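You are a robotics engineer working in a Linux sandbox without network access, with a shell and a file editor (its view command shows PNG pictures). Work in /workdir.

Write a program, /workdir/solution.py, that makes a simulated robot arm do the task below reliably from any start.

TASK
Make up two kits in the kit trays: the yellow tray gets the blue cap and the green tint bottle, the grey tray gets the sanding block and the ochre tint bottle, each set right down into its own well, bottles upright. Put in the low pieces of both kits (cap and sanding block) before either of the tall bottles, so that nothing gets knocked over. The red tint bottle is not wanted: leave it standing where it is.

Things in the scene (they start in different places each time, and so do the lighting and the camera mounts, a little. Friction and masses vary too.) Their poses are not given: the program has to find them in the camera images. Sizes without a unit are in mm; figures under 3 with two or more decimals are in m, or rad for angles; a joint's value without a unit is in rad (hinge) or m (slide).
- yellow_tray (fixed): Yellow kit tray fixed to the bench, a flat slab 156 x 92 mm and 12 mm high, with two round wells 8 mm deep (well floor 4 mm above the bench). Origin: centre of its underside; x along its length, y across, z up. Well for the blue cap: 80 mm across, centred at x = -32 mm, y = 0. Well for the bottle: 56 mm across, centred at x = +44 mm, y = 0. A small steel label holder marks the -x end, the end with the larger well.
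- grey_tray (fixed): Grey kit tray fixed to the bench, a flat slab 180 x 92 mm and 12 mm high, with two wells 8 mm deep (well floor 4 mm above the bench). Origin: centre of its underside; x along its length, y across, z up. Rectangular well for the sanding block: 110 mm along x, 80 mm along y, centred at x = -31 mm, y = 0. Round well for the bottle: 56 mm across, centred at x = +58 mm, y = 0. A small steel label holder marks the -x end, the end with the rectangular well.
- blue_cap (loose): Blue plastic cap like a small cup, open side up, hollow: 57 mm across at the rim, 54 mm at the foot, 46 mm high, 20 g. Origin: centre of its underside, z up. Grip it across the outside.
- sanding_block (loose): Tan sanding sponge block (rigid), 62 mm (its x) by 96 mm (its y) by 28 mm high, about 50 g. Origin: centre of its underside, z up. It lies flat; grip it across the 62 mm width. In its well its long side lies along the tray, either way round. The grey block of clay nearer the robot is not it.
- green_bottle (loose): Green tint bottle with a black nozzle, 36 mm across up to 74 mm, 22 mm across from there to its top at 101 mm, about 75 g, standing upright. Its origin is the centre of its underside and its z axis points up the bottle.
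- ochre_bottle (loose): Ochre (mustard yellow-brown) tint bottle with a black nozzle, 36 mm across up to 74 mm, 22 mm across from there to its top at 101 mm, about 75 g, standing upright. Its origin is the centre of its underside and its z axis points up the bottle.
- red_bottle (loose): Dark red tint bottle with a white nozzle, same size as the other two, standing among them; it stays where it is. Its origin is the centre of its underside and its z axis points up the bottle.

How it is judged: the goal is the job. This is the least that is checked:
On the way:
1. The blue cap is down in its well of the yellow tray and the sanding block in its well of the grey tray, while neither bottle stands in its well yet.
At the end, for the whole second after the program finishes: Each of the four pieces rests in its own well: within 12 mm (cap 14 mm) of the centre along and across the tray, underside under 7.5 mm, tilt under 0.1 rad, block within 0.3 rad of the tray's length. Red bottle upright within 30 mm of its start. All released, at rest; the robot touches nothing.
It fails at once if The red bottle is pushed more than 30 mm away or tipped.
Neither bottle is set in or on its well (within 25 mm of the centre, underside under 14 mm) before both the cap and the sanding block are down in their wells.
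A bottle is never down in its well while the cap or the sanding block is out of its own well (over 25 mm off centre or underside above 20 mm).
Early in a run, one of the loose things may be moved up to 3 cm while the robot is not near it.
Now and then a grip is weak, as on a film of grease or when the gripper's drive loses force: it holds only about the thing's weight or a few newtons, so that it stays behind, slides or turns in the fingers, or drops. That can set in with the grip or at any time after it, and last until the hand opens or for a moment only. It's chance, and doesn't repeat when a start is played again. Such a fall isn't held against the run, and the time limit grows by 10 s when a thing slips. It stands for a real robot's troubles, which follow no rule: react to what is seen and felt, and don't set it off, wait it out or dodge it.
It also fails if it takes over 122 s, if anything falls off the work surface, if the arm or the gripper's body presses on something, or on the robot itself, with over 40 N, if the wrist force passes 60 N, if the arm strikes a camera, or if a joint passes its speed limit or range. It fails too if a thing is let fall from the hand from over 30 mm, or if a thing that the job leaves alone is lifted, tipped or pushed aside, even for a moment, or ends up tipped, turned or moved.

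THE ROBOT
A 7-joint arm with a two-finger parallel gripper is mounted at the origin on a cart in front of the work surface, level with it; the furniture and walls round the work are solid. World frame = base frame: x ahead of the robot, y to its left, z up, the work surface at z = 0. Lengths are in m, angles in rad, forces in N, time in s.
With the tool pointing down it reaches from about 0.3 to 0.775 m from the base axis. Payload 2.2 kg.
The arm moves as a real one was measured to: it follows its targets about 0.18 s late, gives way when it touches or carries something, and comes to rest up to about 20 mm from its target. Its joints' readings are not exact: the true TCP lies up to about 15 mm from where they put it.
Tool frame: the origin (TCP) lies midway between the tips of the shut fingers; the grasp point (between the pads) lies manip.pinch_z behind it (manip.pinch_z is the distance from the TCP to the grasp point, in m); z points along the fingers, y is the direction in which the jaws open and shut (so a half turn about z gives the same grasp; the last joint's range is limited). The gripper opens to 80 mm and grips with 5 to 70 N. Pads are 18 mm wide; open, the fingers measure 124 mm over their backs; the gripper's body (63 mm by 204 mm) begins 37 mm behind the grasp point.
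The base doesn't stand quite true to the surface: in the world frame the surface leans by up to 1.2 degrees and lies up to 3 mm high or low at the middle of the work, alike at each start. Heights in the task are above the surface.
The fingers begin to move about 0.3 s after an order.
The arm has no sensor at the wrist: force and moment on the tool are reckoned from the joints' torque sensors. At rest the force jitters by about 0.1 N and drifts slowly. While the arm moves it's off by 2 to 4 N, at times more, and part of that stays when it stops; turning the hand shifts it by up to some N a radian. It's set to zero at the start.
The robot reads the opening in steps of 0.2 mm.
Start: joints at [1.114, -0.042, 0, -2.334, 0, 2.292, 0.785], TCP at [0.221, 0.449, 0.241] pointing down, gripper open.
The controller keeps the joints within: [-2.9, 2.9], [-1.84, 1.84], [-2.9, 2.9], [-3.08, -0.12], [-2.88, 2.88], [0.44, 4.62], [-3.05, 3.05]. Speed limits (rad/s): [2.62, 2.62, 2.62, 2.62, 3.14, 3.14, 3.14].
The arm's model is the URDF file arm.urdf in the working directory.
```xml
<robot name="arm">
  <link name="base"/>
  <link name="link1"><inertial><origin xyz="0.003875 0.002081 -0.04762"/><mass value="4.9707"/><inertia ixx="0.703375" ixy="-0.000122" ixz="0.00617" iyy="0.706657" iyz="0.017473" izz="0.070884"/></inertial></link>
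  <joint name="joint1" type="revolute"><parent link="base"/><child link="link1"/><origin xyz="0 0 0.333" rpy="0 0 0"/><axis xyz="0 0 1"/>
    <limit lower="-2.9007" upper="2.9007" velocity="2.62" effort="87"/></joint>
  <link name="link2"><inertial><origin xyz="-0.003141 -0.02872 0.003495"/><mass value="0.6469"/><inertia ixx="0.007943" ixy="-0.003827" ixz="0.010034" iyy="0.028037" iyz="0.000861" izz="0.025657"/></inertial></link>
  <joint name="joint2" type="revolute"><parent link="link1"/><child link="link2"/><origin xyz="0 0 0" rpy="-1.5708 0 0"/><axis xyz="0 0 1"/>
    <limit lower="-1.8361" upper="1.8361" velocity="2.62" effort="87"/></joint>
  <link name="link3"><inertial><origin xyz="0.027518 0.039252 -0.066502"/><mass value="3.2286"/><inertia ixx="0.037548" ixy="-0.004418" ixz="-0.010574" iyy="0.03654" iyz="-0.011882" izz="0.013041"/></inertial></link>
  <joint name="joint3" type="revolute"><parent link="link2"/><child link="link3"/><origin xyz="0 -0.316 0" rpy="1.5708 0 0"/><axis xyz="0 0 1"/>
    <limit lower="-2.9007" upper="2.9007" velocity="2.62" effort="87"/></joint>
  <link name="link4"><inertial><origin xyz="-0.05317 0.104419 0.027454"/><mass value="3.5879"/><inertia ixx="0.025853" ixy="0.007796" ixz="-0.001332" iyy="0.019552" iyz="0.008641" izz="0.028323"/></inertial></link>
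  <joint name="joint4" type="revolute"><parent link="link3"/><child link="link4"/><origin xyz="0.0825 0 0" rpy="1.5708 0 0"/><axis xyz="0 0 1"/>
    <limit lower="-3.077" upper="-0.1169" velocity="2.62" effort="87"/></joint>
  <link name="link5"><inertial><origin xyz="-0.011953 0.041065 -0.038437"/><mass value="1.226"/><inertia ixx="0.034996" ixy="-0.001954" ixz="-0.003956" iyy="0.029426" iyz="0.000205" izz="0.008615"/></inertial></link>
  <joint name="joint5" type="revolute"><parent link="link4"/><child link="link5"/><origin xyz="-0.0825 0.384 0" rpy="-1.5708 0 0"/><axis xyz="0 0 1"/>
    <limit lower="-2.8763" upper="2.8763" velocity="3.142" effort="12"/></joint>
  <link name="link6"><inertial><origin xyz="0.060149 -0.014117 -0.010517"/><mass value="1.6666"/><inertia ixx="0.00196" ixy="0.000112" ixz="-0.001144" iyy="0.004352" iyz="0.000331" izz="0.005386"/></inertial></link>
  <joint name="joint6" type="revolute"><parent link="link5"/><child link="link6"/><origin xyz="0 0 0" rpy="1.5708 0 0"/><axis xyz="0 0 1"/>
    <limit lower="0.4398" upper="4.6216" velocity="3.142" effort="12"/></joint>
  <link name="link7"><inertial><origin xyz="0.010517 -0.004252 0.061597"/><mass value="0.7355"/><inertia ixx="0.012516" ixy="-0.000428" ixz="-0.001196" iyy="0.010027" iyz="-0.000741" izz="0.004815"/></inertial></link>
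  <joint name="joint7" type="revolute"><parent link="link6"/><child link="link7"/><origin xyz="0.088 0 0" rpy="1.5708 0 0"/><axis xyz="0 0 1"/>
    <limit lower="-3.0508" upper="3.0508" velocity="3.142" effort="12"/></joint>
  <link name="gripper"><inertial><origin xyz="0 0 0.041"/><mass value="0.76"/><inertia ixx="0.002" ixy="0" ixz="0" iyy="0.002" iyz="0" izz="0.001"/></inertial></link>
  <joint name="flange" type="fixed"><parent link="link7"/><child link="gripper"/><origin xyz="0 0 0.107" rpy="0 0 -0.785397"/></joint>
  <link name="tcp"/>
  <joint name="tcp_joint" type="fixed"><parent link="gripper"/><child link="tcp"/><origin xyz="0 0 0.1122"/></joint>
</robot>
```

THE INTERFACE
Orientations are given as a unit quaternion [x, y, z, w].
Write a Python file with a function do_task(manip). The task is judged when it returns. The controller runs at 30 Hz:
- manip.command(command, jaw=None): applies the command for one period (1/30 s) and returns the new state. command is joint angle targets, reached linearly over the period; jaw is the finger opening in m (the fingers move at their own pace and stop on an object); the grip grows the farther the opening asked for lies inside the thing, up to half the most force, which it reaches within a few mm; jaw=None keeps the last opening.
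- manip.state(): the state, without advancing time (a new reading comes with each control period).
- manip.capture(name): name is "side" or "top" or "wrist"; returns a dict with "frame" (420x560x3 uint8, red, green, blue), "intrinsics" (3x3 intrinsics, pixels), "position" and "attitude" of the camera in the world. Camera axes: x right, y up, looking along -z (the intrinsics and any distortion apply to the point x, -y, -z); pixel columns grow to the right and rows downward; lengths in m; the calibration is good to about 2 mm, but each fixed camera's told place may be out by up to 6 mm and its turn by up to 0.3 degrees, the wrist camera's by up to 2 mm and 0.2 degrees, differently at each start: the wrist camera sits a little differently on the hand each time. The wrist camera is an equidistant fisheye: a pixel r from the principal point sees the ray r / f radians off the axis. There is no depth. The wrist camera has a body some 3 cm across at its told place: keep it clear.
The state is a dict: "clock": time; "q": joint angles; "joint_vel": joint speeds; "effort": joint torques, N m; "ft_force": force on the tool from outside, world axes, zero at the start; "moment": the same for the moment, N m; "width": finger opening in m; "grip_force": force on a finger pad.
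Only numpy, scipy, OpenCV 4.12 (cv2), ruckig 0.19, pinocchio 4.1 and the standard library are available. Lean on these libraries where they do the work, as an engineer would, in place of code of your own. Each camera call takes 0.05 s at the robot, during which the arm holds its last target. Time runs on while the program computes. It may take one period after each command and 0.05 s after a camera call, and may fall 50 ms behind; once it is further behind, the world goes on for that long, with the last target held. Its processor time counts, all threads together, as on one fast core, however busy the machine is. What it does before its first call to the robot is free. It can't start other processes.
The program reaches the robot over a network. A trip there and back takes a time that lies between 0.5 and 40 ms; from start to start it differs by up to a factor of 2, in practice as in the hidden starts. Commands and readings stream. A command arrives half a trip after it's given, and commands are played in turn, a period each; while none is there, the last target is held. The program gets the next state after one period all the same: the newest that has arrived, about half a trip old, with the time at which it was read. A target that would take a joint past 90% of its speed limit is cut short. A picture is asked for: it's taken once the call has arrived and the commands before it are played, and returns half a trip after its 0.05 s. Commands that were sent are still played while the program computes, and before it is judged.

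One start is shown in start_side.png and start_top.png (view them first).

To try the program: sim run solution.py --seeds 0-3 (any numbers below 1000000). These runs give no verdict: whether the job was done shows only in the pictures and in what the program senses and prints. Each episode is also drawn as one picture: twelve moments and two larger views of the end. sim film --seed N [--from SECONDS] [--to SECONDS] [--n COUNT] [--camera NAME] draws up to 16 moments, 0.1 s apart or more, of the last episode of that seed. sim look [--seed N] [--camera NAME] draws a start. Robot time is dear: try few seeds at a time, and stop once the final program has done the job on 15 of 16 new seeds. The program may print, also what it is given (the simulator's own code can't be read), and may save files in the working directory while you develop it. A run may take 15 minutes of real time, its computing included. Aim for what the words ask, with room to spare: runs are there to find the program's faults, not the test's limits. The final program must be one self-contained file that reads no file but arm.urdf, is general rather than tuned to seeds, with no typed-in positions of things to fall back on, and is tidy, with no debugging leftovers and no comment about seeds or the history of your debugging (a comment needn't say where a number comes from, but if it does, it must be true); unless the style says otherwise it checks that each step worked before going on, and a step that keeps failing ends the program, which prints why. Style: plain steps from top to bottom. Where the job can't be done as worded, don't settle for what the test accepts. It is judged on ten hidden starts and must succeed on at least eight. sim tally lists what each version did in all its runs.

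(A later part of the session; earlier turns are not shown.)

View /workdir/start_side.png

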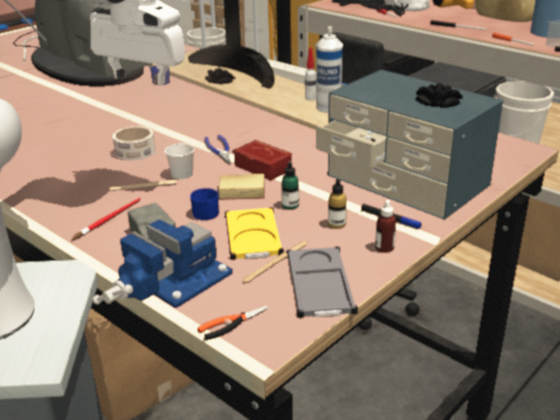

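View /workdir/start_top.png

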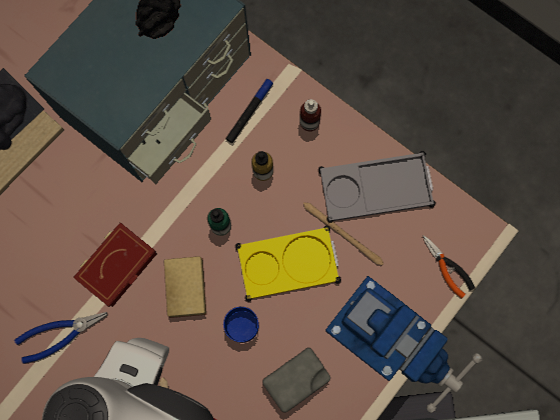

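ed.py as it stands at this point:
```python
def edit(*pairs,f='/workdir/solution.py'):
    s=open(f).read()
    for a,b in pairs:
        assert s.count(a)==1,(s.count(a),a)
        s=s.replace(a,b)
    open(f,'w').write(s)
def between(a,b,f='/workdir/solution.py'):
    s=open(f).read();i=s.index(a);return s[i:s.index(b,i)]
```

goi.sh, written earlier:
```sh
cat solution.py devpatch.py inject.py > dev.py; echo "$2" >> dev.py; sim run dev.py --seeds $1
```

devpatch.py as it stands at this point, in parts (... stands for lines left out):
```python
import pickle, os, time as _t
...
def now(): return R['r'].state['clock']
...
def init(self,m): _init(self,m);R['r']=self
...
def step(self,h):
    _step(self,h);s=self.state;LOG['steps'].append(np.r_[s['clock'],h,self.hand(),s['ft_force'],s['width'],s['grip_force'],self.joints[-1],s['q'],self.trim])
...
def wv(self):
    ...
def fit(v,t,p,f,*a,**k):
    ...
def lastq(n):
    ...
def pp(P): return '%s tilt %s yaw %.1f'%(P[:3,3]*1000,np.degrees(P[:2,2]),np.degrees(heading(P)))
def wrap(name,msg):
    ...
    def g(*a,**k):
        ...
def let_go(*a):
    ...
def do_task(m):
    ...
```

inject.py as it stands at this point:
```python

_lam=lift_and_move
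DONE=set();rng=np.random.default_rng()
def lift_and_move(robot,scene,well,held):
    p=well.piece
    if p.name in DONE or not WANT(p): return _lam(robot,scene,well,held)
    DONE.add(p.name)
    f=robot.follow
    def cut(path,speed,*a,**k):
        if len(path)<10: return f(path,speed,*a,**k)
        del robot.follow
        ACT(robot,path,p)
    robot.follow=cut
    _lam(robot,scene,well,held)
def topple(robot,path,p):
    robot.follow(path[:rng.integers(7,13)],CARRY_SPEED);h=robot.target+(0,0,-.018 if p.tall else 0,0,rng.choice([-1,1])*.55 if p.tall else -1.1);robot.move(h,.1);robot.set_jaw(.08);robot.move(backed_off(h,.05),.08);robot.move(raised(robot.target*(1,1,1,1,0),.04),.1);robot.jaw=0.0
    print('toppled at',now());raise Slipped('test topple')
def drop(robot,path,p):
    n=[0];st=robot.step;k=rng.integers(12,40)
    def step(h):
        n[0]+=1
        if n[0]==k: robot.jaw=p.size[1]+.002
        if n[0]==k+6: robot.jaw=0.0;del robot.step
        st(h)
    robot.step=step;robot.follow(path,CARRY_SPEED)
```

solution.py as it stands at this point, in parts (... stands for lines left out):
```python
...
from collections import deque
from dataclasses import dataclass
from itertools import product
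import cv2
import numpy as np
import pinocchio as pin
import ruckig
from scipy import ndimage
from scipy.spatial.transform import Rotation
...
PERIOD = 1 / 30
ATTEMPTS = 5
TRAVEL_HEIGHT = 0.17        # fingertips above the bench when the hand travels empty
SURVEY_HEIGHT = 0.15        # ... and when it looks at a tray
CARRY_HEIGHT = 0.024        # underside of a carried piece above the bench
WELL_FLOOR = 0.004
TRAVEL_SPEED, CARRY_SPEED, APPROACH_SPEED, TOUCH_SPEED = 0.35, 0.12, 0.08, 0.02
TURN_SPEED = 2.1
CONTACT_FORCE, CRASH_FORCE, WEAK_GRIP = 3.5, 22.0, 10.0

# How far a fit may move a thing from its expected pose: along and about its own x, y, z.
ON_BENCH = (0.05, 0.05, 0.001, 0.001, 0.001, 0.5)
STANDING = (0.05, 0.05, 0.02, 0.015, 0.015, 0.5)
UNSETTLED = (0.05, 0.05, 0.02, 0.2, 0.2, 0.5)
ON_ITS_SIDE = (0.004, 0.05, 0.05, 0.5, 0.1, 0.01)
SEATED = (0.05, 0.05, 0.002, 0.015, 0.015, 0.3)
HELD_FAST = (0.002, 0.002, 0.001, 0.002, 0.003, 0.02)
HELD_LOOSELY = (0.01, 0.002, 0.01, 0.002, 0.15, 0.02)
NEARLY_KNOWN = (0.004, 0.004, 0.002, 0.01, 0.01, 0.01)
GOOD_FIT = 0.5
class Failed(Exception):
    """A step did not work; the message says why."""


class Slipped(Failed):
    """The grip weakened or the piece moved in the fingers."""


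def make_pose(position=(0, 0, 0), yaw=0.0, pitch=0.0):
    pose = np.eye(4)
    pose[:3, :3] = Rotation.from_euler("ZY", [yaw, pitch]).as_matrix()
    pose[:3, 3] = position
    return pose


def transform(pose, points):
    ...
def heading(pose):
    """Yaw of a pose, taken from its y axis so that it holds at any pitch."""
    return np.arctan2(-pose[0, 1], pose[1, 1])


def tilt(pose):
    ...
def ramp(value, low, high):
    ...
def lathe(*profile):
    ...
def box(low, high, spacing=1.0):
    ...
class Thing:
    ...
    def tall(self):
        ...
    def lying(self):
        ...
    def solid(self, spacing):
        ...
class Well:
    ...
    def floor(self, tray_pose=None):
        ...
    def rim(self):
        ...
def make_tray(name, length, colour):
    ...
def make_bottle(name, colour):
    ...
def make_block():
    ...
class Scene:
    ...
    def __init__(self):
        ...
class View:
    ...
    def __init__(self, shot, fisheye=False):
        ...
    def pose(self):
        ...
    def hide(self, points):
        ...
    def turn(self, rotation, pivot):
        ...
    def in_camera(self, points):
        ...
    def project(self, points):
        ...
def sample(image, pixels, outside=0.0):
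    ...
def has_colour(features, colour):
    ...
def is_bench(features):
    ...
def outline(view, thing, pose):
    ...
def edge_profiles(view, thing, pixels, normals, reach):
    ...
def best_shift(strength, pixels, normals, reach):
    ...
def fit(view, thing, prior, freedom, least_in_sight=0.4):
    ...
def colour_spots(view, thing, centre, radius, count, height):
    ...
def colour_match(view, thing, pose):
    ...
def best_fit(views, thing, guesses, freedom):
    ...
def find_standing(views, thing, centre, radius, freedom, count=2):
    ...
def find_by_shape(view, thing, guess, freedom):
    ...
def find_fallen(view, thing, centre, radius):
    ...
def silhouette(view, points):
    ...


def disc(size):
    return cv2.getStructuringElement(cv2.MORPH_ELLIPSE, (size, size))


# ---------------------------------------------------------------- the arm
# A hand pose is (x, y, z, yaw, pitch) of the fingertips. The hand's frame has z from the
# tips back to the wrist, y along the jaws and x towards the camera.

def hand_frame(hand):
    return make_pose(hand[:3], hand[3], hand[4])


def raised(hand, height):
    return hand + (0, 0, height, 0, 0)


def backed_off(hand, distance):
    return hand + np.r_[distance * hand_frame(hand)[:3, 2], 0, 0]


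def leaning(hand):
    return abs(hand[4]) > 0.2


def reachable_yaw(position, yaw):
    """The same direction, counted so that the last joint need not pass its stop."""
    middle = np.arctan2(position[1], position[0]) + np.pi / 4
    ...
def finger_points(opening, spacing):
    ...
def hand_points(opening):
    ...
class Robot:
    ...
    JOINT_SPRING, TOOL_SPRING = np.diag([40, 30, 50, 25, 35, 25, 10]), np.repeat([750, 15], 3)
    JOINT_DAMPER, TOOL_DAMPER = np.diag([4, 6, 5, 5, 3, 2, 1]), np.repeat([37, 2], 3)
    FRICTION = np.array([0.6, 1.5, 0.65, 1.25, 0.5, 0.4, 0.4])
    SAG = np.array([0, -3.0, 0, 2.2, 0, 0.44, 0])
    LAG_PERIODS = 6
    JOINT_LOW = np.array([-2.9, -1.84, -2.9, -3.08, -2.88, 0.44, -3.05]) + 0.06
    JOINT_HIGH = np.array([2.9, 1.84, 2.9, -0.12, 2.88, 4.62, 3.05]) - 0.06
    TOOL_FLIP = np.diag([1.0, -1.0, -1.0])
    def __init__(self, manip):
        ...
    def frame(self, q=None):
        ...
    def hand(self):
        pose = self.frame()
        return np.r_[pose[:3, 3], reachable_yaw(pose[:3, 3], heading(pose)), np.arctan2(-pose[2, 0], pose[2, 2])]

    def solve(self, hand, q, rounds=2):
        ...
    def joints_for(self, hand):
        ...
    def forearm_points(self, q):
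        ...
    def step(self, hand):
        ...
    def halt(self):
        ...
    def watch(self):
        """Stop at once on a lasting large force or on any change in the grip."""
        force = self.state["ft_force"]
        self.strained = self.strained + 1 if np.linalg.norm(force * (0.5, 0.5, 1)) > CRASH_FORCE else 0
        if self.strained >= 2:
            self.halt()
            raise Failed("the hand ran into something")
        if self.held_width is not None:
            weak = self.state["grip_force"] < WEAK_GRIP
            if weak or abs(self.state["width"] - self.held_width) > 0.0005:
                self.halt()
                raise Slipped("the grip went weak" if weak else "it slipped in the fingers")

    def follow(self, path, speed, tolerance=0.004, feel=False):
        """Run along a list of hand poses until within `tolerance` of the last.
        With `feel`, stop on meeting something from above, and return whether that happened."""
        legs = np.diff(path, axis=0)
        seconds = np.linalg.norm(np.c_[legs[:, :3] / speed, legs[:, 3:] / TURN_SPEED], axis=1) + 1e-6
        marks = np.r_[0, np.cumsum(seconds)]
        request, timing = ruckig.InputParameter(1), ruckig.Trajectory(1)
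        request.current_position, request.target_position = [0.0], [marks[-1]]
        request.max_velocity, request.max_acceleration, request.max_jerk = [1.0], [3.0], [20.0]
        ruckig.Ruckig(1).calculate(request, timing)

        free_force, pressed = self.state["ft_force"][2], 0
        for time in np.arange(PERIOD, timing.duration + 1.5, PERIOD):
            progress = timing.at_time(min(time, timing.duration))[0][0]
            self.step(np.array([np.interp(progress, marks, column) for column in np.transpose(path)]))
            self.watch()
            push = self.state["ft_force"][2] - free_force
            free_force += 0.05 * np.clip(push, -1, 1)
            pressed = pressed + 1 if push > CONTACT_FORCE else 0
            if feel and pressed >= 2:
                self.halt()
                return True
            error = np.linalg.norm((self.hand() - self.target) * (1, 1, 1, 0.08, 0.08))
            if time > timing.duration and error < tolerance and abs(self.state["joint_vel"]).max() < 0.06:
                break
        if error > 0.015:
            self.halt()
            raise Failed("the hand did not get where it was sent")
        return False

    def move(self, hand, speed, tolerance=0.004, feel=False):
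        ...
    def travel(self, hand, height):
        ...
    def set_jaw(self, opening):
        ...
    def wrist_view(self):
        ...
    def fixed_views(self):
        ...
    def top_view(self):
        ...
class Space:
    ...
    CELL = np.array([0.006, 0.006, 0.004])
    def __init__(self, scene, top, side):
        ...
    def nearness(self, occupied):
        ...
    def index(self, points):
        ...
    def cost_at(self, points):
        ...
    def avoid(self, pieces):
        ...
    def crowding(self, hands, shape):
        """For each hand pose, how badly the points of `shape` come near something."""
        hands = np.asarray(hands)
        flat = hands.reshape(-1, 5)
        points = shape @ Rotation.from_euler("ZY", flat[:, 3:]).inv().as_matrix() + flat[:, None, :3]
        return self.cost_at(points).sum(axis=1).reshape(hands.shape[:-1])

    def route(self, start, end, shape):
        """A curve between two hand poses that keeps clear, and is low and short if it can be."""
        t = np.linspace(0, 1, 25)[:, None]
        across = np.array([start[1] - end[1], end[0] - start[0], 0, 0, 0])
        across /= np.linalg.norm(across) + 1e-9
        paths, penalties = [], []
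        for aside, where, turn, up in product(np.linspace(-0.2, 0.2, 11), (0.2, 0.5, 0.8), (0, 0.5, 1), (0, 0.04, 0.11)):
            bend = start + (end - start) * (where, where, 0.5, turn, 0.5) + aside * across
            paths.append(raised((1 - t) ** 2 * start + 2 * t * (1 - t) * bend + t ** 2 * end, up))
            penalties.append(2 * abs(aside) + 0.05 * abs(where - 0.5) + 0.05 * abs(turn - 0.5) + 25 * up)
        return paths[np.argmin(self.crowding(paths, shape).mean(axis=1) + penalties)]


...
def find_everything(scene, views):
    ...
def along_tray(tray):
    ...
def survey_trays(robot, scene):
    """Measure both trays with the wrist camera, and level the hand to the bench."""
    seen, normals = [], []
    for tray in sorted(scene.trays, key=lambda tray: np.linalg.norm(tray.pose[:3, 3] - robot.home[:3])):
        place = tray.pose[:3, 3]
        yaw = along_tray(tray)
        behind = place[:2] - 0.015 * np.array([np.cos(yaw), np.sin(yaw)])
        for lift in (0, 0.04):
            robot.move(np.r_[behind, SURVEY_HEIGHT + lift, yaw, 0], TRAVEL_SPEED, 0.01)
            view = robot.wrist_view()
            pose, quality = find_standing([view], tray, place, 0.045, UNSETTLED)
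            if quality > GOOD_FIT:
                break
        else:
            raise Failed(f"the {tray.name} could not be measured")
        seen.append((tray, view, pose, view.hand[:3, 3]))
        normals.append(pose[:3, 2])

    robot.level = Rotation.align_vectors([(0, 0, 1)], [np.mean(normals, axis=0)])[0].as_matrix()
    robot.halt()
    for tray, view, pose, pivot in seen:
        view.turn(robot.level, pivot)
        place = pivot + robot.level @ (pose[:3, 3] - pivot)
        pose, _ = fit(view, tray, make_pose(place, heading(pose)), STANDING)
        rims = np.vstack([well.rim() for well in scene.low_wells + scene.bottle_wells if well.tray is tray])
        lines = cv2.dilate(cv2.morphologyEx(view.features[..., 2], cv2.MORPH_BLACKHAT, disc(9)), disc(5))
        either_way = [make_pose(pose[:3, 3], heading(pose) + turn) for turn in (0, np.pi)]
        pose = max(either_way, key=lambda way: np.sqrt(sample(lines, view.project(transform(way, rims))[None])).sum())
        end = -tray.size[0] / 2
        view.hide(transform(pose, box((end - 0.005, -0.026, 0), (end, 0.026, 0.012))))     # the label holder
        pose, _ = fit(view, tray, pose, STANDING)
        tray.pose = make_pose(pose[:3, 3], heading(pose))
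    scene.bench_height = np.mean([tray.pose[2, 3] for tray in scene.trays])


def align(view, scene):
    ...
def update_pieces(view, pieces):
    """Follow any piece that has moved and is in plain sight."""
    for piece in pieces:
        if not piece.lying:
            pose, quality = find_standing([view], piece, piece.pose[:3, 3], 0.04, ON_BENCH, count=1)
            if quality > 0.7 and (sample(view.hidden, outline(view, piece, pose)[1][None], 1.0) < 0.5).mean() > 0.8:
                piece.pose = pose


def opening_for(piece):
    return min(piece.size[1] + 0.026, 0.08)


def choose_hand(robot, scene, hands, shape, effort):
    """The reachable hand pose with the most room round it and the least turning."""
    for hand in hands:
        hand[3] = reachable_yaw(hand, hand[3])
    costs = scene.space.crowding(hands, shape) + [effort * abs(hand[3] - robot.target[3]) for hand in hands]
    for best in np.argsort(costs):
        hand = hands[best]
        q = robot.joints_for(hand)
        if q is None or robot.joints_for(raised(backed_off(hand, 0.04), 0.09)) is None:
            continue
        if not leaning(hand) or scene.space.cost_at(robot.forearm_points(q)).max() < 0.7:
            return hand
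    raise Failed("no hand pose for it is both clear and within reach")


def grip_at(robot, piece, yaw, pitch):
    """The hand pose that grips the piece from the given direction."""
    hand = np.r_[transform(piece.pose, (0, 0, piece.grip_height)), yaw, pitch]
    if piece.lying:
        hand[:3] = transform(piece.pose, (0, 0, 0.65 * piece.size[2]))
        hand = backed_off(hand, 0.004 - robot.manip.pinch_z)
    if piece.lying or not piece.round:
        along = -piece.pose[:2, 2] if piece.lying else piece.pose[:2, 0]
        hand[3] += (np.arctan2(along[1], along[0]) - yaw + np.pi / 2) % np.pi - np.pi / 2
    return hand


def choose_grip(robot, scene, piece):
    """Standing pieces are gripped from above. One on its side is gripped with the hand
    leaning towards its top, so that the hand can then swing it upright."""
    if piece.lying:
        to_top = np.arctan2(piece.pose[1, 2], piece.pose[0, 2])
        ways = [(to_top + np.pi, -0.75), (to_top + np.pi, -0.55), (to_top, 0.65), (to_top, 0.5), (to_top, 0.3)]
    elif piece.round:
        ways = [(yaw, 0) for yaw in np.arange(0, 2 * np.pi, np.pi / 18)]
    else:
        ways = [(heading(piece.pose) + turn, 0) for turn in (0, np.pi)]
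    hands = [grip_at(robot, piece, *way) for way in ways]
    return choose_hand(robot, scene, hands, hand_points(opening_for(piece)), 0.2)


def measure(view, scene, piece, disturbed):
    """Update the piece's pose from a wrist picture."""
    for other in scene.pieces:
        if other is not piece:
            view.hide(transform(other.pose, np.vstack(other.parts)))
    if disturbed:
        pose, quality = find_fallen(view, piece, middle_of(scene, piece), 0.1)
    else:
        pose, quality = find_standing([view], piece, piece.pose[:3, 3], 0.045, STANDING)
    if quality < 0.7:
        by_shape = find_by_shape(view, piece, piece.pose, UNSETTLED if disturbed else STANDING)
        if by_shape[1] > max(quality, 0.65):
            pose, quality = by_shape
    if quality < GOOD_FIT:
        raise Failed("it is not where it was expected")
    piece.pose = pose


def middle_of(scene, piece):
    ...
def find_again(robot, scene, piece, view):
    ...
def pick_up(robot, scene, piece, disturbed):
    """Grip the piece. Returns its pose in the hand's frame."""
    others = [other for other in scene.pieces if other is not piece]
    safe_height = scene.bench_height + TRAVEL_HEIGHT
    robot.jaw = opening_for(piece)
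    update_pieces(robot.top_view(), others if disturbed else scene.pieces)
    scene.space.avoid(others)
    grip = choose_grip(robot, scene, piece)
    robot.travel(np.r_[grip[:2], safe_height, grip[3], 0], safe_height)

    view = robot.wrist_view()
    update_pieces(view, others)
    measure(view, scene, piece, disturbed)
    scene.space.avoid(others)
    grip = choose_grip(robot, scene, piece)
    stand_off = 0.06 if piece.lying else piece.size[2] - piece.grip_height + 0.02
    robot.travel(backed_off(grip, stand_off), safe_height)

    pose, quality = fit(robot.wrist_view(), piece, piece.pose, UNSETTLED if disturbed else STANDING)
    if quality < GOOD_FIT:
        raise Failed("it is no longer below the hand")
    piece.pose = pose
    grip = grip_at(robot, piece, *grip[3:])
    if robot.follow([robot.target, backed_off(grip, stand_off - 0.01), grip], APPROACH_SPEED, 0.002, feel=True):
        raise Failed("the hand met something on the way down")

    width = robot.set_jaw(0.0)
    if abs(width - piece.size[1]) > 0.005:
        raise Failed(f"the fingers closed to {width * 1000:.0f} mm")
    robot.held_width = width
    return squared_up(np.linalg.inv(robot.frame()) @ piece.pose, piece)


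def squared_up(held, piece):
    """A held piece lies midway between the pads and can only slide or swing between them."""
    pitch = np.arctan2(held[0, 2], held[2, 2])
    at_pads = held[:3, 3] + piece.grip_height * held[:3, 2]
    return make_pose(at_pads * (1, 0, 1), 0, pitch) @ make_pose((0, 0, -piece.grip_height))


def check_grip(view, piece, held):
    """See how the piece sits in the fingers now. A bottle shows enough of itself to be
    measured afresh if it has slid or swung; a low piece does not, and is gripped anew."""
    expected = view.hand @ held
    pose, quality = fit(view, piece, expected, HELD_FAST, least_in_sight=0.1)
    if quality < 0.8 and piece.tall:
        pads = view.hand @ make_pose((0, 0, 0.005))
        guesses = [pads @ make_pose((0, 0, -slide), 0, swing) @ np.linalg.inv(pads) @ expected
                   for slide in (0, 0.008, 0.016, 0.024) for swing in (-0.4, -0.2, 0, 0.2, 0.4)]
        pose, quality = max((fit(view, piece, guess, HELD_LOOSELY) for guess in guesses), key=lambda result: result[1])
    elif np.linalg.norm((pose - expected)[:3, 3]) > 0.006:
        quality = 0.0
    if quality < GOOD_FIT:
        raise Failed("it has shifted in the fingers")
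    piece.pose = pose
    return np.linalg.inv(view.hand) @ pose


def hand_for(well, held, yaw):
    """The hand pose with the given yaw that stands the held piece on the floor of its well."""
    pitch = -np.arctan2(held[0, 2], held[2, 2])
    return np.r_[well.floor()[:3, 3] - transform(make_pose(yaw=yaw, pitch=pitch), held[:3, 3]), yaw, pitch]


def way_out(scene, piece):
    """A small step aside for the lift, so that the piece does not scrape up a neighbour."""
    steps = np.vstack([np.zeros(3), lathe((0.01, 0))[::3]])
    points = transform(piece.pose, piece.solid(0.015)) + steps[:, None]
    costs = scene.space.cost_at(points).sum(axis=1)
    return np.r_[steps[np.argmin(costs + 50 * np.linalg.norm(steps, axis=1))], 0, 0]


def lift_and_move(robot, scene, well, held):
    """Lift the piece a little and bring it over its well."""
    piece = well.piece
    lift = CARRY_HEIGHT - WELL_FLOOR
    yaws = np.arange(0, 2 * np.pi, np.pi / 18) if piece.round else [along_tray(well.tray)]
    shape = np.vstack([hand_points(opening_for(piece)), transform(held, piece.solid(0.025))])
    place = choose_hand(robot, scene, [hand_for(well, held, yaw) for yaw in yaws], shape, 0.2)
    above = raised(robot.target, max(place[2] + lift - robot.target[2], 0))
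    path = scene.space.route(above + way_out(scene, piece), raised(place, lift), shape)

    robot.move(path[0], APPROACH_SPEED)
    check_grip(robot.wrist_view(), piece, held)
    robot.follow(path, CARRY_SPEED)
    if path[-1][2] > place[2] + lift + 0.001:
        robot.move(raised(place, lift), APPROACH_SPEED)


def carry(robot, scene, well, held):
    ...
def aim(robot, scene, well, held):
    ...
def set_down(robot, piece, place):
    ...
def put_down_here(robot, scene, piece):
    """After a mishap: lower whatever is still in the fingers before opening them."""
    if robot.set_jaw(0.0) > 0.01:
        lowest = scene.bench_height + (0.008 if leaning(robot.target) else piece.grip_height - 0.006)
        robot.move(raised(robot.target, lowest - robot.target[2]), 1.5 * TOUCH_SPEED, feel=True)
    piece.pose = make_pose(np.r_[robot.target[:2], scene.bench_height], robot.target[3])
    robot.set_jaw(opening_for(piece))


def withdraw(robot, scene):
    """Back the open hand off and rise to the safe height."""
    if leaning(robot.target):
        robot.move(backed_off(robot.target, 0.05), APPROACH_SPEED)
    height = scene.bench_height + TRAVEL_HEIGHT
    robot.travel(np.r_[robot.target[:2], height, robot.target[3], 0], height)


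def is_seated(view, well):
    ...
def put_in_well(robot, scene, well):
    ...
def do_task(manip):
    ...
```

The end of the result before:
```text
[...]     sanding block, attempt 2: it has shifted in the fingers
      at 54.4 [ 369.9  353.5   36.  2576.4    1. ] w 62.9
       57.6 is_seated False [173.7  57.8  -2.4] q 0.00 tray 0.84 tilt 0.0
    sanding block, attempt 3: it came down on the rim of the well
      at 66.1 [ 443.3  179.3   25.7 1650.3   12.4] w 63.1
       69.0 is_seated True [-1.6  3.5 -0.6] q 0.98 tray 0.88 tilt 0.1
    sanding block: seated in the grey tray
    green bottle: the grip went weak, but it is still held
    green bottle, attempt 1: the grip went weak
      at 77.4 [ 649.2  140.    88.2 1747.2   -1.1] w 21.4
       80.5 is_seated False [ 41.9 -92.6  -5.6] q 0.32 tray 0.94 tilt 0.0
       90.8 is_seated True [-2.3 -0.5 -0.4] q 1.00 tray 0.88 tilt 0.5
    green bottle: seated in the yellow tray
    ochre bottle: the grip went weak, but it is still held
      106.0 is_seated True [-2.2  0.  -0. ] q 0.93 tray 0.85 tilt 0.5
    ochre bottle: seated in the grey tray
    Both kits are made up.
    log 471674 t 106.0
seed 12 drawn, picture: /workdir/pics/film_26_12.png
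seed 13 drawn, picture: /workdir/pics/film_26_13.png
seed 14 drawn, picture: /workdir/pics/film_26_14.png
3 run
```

```bash
cd /workdir; python3 show.py 467126 12 33; cp m.png a.png; python3 show.py 471674 48 67; python3 -c "
import cv2,numpy as np
cv2.imwrite('m.png',np.vstack([cv2.imread(f) for f in ('a.png','m.png')]))"
```

View /workdir/m.png

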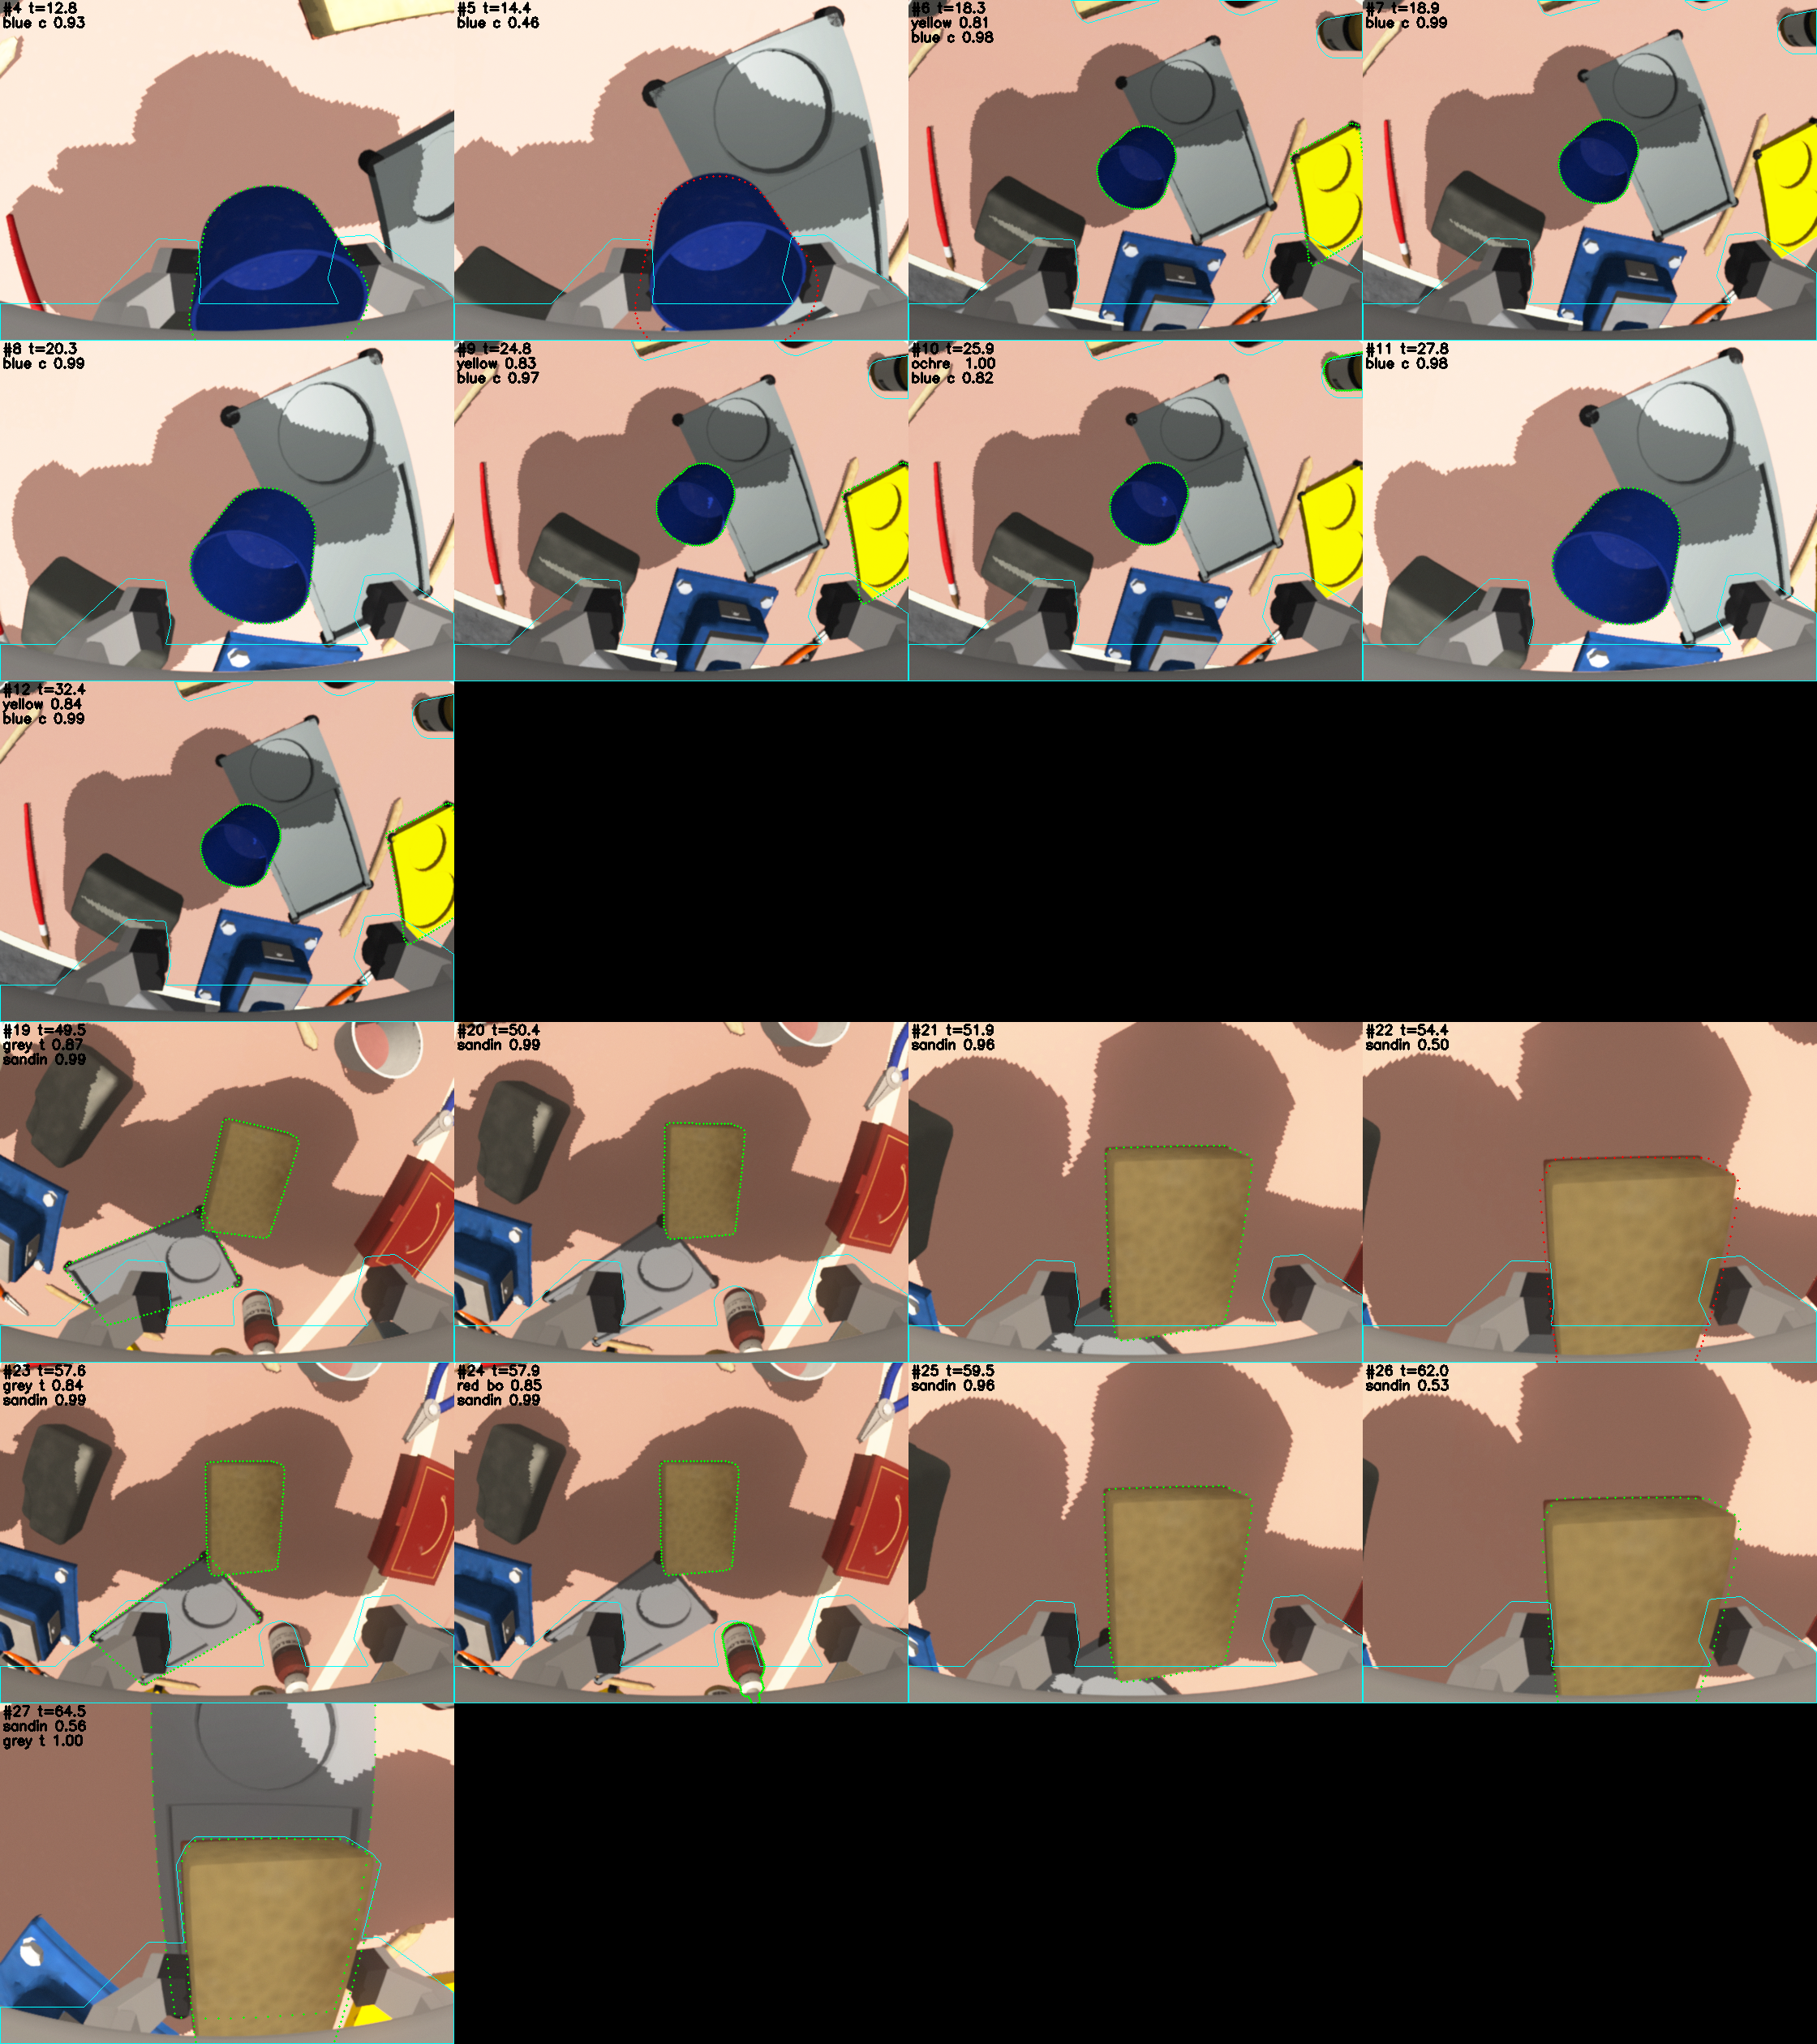

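```bash
cd /workdir; python3 - <<'E'
from ed import *
edit(("yaw=0.0, pitch=0.0):","yaw=0.0, pitch=0.0, roll=0.0):"),('Rotation.from_euler("ZY", [yaw, pitch])','Rotation.from_euler("ZYX", [yaw, pitch, roll])'),
('''    """Yaw of a pose, taken from its y axis so that it holds at any pitch."""
    return np.arctan2(-pose[0, 1], pose[1, 1])''','''    return np.arctan2(pose[1, 0], pose[0, 0])'''),
("(x, y, z, yaw, pitch) of the fingertips. The hand's frame has z from the\n# tips back","(x, y, z, yaw, pitch, roll) at the fingertips. The hand's frame has z from\n# the tips back"),
("make_pose(hand[:3], hand[3], hand[4])","make_pose(hand[:3], *hand[3:])"),
("hand + (0, 0, height, 0, 0)","hand + (0, 0, height, 0, 0, 0)"),
("hand_frame(hand)[:3, 2], 0, 0]","hand_frame(hand)[:3, 2], 0, 0, 0]"),
('''def leaning(hand):
    return abs(hand[4]) > 0.2''','''def upright_above(hand, height):
    return np.r_[hand[:2], height, hand[3], 0, 0]


def lean(hand):
    return tilt(hand_frame(hand))'''),
("        return np.r_[pose[:3, 3], reachable_yaw(pose[:3, 3], heading(pose)), np.arctan2(-pose[2, 0], pose[2, 2])]","        yaw, pitch, roll = Rotation.from_matrix(pose[:3, :3]).as_euler(\"ZYX\")\n        return np.r_[pose[:3, 3], reachable_yaw(pose[:3, 3], yaw), pitch, roll]"),
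("(1, 1, 1, 0.08, 0.08)","(1, 1, 1, 0.08, 0.08, 0.08)"),
("hands.reshape(-1, 5)","hands.reshape(-1, 6)"),('from_euler("ZY", flat','from_euler("ZYX", flat'),
("end[0] - start[0], 0, 0, 0])","end[0] - start[0], 0, 0, 0, 0])"),("(where, where, 0.5, turn, 0.5)","(where, where, 0.5, turn, 0.5, 0.5)"),
("SURVEY_HEIGHT + lift, yaw, 0]","SURVEY_HEIGHT + lift, yaw, 0, 0]"),
("if not leaning(hand) or","if lean(hand) < 0.45 or"),
(between("def grip_at","def measure"),'''def grip_at(robot, piece, yaw, pitch):
    """The hand pose that grips the piece at about this yaw. A piece on its side is gripped
    at the given pitch, any other along its own axis."""
    axis = piece.pose[:3, 2]
    if piece.lying or not piece.round:
        along = axis if piece.lying else piece.pose[:3, 0]
        yaw += (np.arctan2(along[1], along[0]) - yaw + np.pi / 2) % np.pi - np.pi / 2
    if piece.lying:
        hand = np.r_[transform(piece.pose, (0, 0, 0.65 * piece.size[2])), yaw, pitch, 0]
        return backed_off(hand, 0.004 - robot.manip.pinch_z)
    x, y, z = axis @ make_pose(yaw=yaw)[:3, :3] if tilt(piece.pose) > 0.06 else (0, 0, 1)
    return np.r_[transform(piece.pose, (0, 0, piece.grip_height)), yaw, np.arctan2(x, z), -np.arcsin(y)]


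def choose_grip(robot, scene, piece):
    """A piece on its side is gripped with the hand leaning towards its top, so that the
    hand can then swing it upright."""
    if piece.lying:
        to_top = np.arctan2(piece.pose[1, 2], piece.pose[0, 2])
        ways = [(to_top + np.pi, -0.75), (to_top + np.pi, -0.55), (to_top, 0.65), (to_top, 0.5), (to_top, 0.3)]
    elif piece.round:
        ways = [(yaw, 0) for yaw in ALL_ROUND]
    else:
        ways = [(heading(piece.pose) + turn, 0) for turn in (0, np.pi)]
    hands = [grip_at(robot, piece, *way) for way in ways]
    return choose_hand(robot, scene, hands, hand_points(opening_for(piece)))


'''),
("def choose_hand(robot, scene, hands, shape, effort):","def choose_hand(robot, scene, hands, shape):"),("[effort * abs(","[0.2 * abs("),("for yaw in yaws], shape, 0.2)","for yaw in yaws], shape)"),
("yaws = np.arange(0, 2 * np.pi, np.pi / 18) if","yaws = ALL_ROUND if"),
("TURN_SPEED = 2.1\n","TURN_SPEED = 2.1\nALL_ROUND = np.arange(0, 2 * np.pi, np.pi / 18)\n"),
("robot.travel(np.r_[grip[:2], safe_height, grip[3], 0], safe_height)","robot.travel(upright_above(grip, safe_height), safe_height)"),
("grip_at(robot, piece, *grip[3:])","grip_at(robot, piece, *grip[3:5])"),
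("held[:3, 3]), yaw, pitch]","held[:3, 3]), yaw, pitch, 0]"),
("axis=1))], 0, 0]","axis=1))], 0, 0, 0]"),
("    path = scene.space.route(above +","    if not piece.lying:\n        above[4:] = place[4:]\n    path = scene.space.route(above +"),
("0.008 if leaning(robot.target) else","0.008 if lean(robot.target) > 0.45 else"),
("    if leaning(robot.target):","    if lean(robot.target) > 0.1:"),
("np.r_[robot.target[:2], height, robot.target[3], 0]","upright_above(robot.target, height)"),
)
edit(("h,self.hand(),","h[:5],self.hand()[:5],"),f='devpatch.py')
edit(("else -1.1);","else -1.1,0);"),("(1,1,1,1,0)","(1,1,1,1,0,0)"),f='inject.py')
E
sh goi.sh 12-14 "WANT=lambda p:not p.tall;ACT=drop"
```

```text
seed 12: ran (67.49 s, 5.53 s of it while the program computed)
  peaks (forces smoothed over 0.04 s; joint_speed as a share of its limit): {'wrist_N': 20.81, 'joint_speed': 0.67}
  printed:
    blue cap: the grip went weak, but it is still held
    blue cap, attempt 1: it has shifted in the fingers
      at 16.3 [ 466.6  161.6   45.1 1584.8   26.8   50.4] w 55.9
       19.6 is_seated False [131.  104.   -4.6] q 0.00 tray 0.96 tilt 0.0
    blue cap, attempt 2: no hand pose for it is both clear and within reach
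      at 27.5 [  441.3   167.     26.2 -1514.9   296.3     1.4] w 55.7
       32.3 is_seated False [122.1 120.2  -4.7] q 0.00 tray 1.00 tilt 0.0
    blue cap, attempt 3: no hand pose for it is both clear and within reach
      at 38.7 [  440.6   167.8    26.2 -1528.5   296.4     1.2] w 55.7
       43.4 is_seated False [122.8 120.9  -4.7] q 0.00 tray 0.99 tilt 0.0
    blue cap, attempt 4: no hand pose for it is both clear and within reach
      at 49.8 [  439.9   168.6    26.2 -1542.6   296.7     0.7] w 55.7
       54.5 is_seated False [123.6 121.6  -4.7] q 0.00 tray 0.98 tilt 0.0
    blue cap, attempt 5: no hand pose for it is both clear and within reach
      at 60.8 [  439.3   169.6    26.3 -1555.6   296.8     0.6] w 55.7
       65.5 is_seated False [124.5 122.2  -4.7] q 0.00 tray 0.96 tilt 0.0
    Stopped: the blue cap is not in its well after 5 attempts.
    log 621144 t 65.5
seed 13: ran (92.65 s, 2.78 s of it while the program computed)
  peaks (forces smoothed over 0.04 s; joint_speed as a share of its limit): {'wrist_N': 8.16, 'joint_speed': 0.61}
  printed:
    blue cap, attempt 1: the grip went weak
      at 11.7 [ 338.3  311.4   17.2 1571.1    0.7    0.5] w 55.9
       14.3 is_seated False [254.6 256.4  -4.7] q 0.00 tray 0.00 tilt 0.0
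    blue cap, attempt 2: it has shifted in the fingers
      at 21.4 [ 428.8  225.7   45.6 1564.9   17.1   -1.2] w 55.4
       24.4 is_seated False [176.6 164.8  -4.1] q 0.00 tray 0.88 tilt 0.0
       38.9 is_seated True [-2.5  0.5 -1.2] q 1.00 tray 0.97 tilt 1.0
    blue cap: seated in the yellow tray
    sanding block, attempt 1: the grip went weak
      at 48.0 [ 366.1  349.2   40.3 2782.1  -12.6    1.2] w 0.5
       50.9 is_seated False [153.1  74.9  -3.4] q 0.00 tray 0.84 tilt 0.0
       64.0 is_seated True [-1.   0.1 -0.3] q 0.99 tray 0.83 tilt 0.1
    sanding block: seated in the grey tray
       77.5 is_seated True [-3.  -0.7 -0.2] q 1.00 tray 0.95 tilt 1.5
    green bottle: seated in the yellow tray
       91.3 is_seated True [-2.3  0.5 -0.4] q 0.96 tray 0.84 tilt 1.3
    ochre bottle: seated in the grey tray
    Both kits are made up.
    log 623894 t 91.3
seed 14: ran (91.32 s, 2.12 s of it while the program computed)
  peaks (forces smoothed over 0.04 s; joint_speed as a share of its limit): {'wrist_N': 7.5, 'joint_speed': 0.73}
  printed:
    blue cap, attempt 1: it has shifted in the fingers
      at 13.4 [ 369.1  278.2   44.1 1574.    15.4   -1.5] w 55.7
       16.4 is_seated False [271.1 184.9  -4.8] q 0.00 tray 0.00 tilt 0.0
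       32.3 is_seated True [-0.7  0.6 -1. ] q 1.00 tray 0.90 tilt 0.2
    blue cap: seated in the yellow tray
    sanding block, attempt 1: the grip went weak
      at 41.5 [ 374.6  359.4   38.  2889.1   -4.5    4.1] w 0.5
       44.3 is_seated False [180.1  54.7  -2.8] q 0.00 tray 0.92 tilt 0.0
       56.3 is_seated True [-1.  -0.1 -0.9] q 0.99 tray 0.88 tilt 0.0
    sanding block: seated in the grey tray
    green bottle, attempt 1: the grip went weak
      at 62.2 [ 692.3  158.4   69.5 1748.    -0.8   -0.1] w 35.8
       65.4 is_seated False [  57.7 -133.4   -6.2] q 0.29 tray 0.79 tilt 0.0
       76.2 is_seated True [-1.9 -0.5 -0.3] q 1.00 tray 0.89 tilt 0.7
    green bottle: seated in the yellow tray
       90.0 is_seated True [-2.9 -0.5 -0.2] q 0.93 tray 0.89 tilt 0.8
    ochre bottle: seated in the grey tray
    Both kits are made up.
    log 622601 t 90.0
seed 12 drawn, picture: /workdir/pics/film_29_12.png
seed 13 drawn, picture: /workdir/pics/film_29_13.png
seed 14 drawn, picture: /workdir/pics/film_29_14.png
3 run
```

```bash
cd /workdir; python3 show.py 621144 12 33
```

View /workdir/m.png

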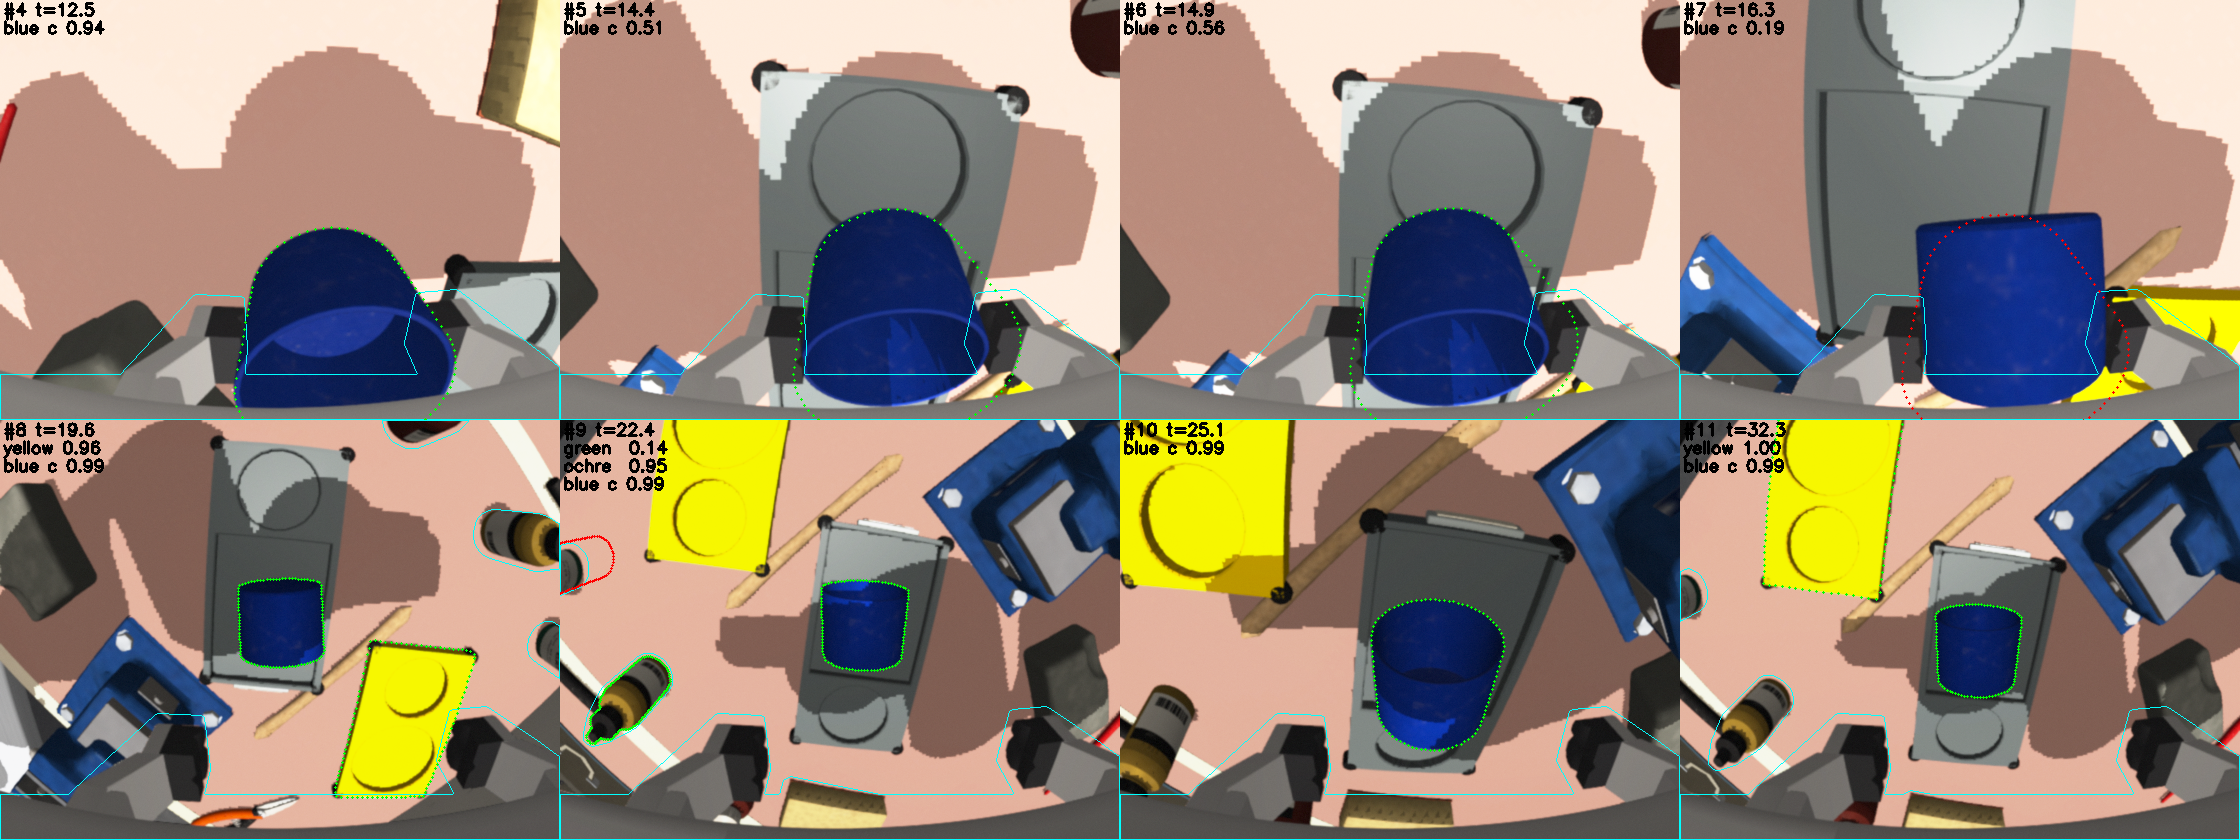

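```bash
cd /workdir; python3 - <<'E'
from ed import *
edit((between("def check_grip","def hand_for"),'''def check_grip(view, piece, held):
    """See how the piece sits in the fingers now. A bottle shows enough of itself to be
    measured afresh if it has swung; a low piece may only have slid straight down."""
    pose, quality = fit(view, piece, view.hand @ held, HELD_FAST, least_in_sight=0.1)
    if quality < 0.8:
        swings, freedom = ((-0.4, -0.2, 0, 0.2, 0.4), HELD_LOOSELY) if piece.tall else ((0,), HELD_FAST)
        guesses = [view.hand @ make_pose((0, 0, -slide), 0, swing) @ held
                   for slide in np.arange(0, 0.025, 0.006) for swing in swings]
        pose, quality = max((fit(view, piece, guess, freedom, least_in_sight=0.1) for guess in guesses),
                            key=lambda result: result[1])
    if quality < (GOOD_FIT if piece.tall else 0.72):
        raise Failed("it has shifted in the fingers")
    piece.pose = pose
    return np.linalg.inv(view.hand) @ pose


'''),
("        ways = [(to_top + np.pi, -0.75), (to_top + np.pi, -0.55), (to_top, 0.65), (to_top, 0.5), (to_top, 0.3)]","        ways = [(to_top, 0.65), (to_top, 0.5)]\n        if piece.tall:      # these end with the camera underneath, which takes a high grip\n            ways += [(to_top + np.pi, -0.75), (to_top + np.pi, -0.55)]"),
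("self.held_width) > 0.0005","self.held_width) > 0.0003"),
)
E
sh goi.sh 12-12 "WANT=lambda p:not p.tall;ACT=drop" & sleep 8; cat solution.py devpatch.py inject.py > dev2.py; echo "WANT=lambda p:p.name[0]=='b';ACT=topple" >> dev2.py; wait;  sim run dev2.py --seeds 15-16
```

```text
seed 12: ran (72.41 s, 1.98 s of it while the program computed)
  peaks (forces smoothed over 0.04 s; joint_speed as a share of its limit): {'wrist_N': 6.36, 'joint_speed': 0.58}
  printed:
    blue cap: the grip went weak, but it is still held
       22.2 is_seated True [-2.2 -0.3 -1.8] q 1.00 tray 0.98 tilt 0.3
    blue cap: seated in the yellow tray
    sanding block, attempt 1: the grip went weak
      at 30.9 [ 423.4  352.4   38.6 2588.    -3.7    2.4] w 0.5
       33.7 is_seated False [173.9  23.5  -2.7] q 0.00 tray 0.90 tilt 0.0
       45.1 is_seated True [-1.1 -0.1 -0.6] q 0.99 tray 0.84 tilt 0.2
    sanding block: seated in the grey tray
       57.6 is_seated True [-1.  -0.8 -0.8] q 1.00 tray 0.93 tilt 0.7
    green bottle: seated in the yellow tray
       71.0 is_seated True [-0.3 -0.6  0.1] q 0.98 tray 0.78 tilt 0.8
    ochre bottle: seated in the grey tray
    Both kits are made up.
    log 731801 t 71.0
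seed 12 drawn, picture: /workdir/pics/film_30_12.png
1 run
seed 15: stopped at 31.24 s: the arm or the gripper's body pressed on something with over 40 N (arm wrist2 on bench_vice_c7) (31.24 s, 1.07 s of it while the program computed)
  peaks (forces smoothed over 0.04 s; joint_speed as a share of its limit): {'wrist_N': 18.11, 'joint_speed': 0.79}
  printed:
       22.0 is_seated True [-2.5 -0.2 -0.3] q 1.00 tray 0.95 tilt 0.0
    sanding block: seated in the grey tray
    log 752603 t 31.2
seed 16: stopped at 16.09 s: the arm or the gripper's body pressed on something with over 40 N (gripper body/arm wrist3 on blue_cap_c6) (16.09 s, 0.97 s of it while the program computed)
  peaks (forces smoothed over 0.04 s; joint_speed as a share of its limit): {'wrist_N': 57.42, 'joint_speed': 0.82}
  printed:
    log 753940 t 16.1
seed 15 drawn, picture: /workdir/pics/film_32_15.png
seed 16 drawn, picture: /workdir/pics/film_32_16.png
2 run
```

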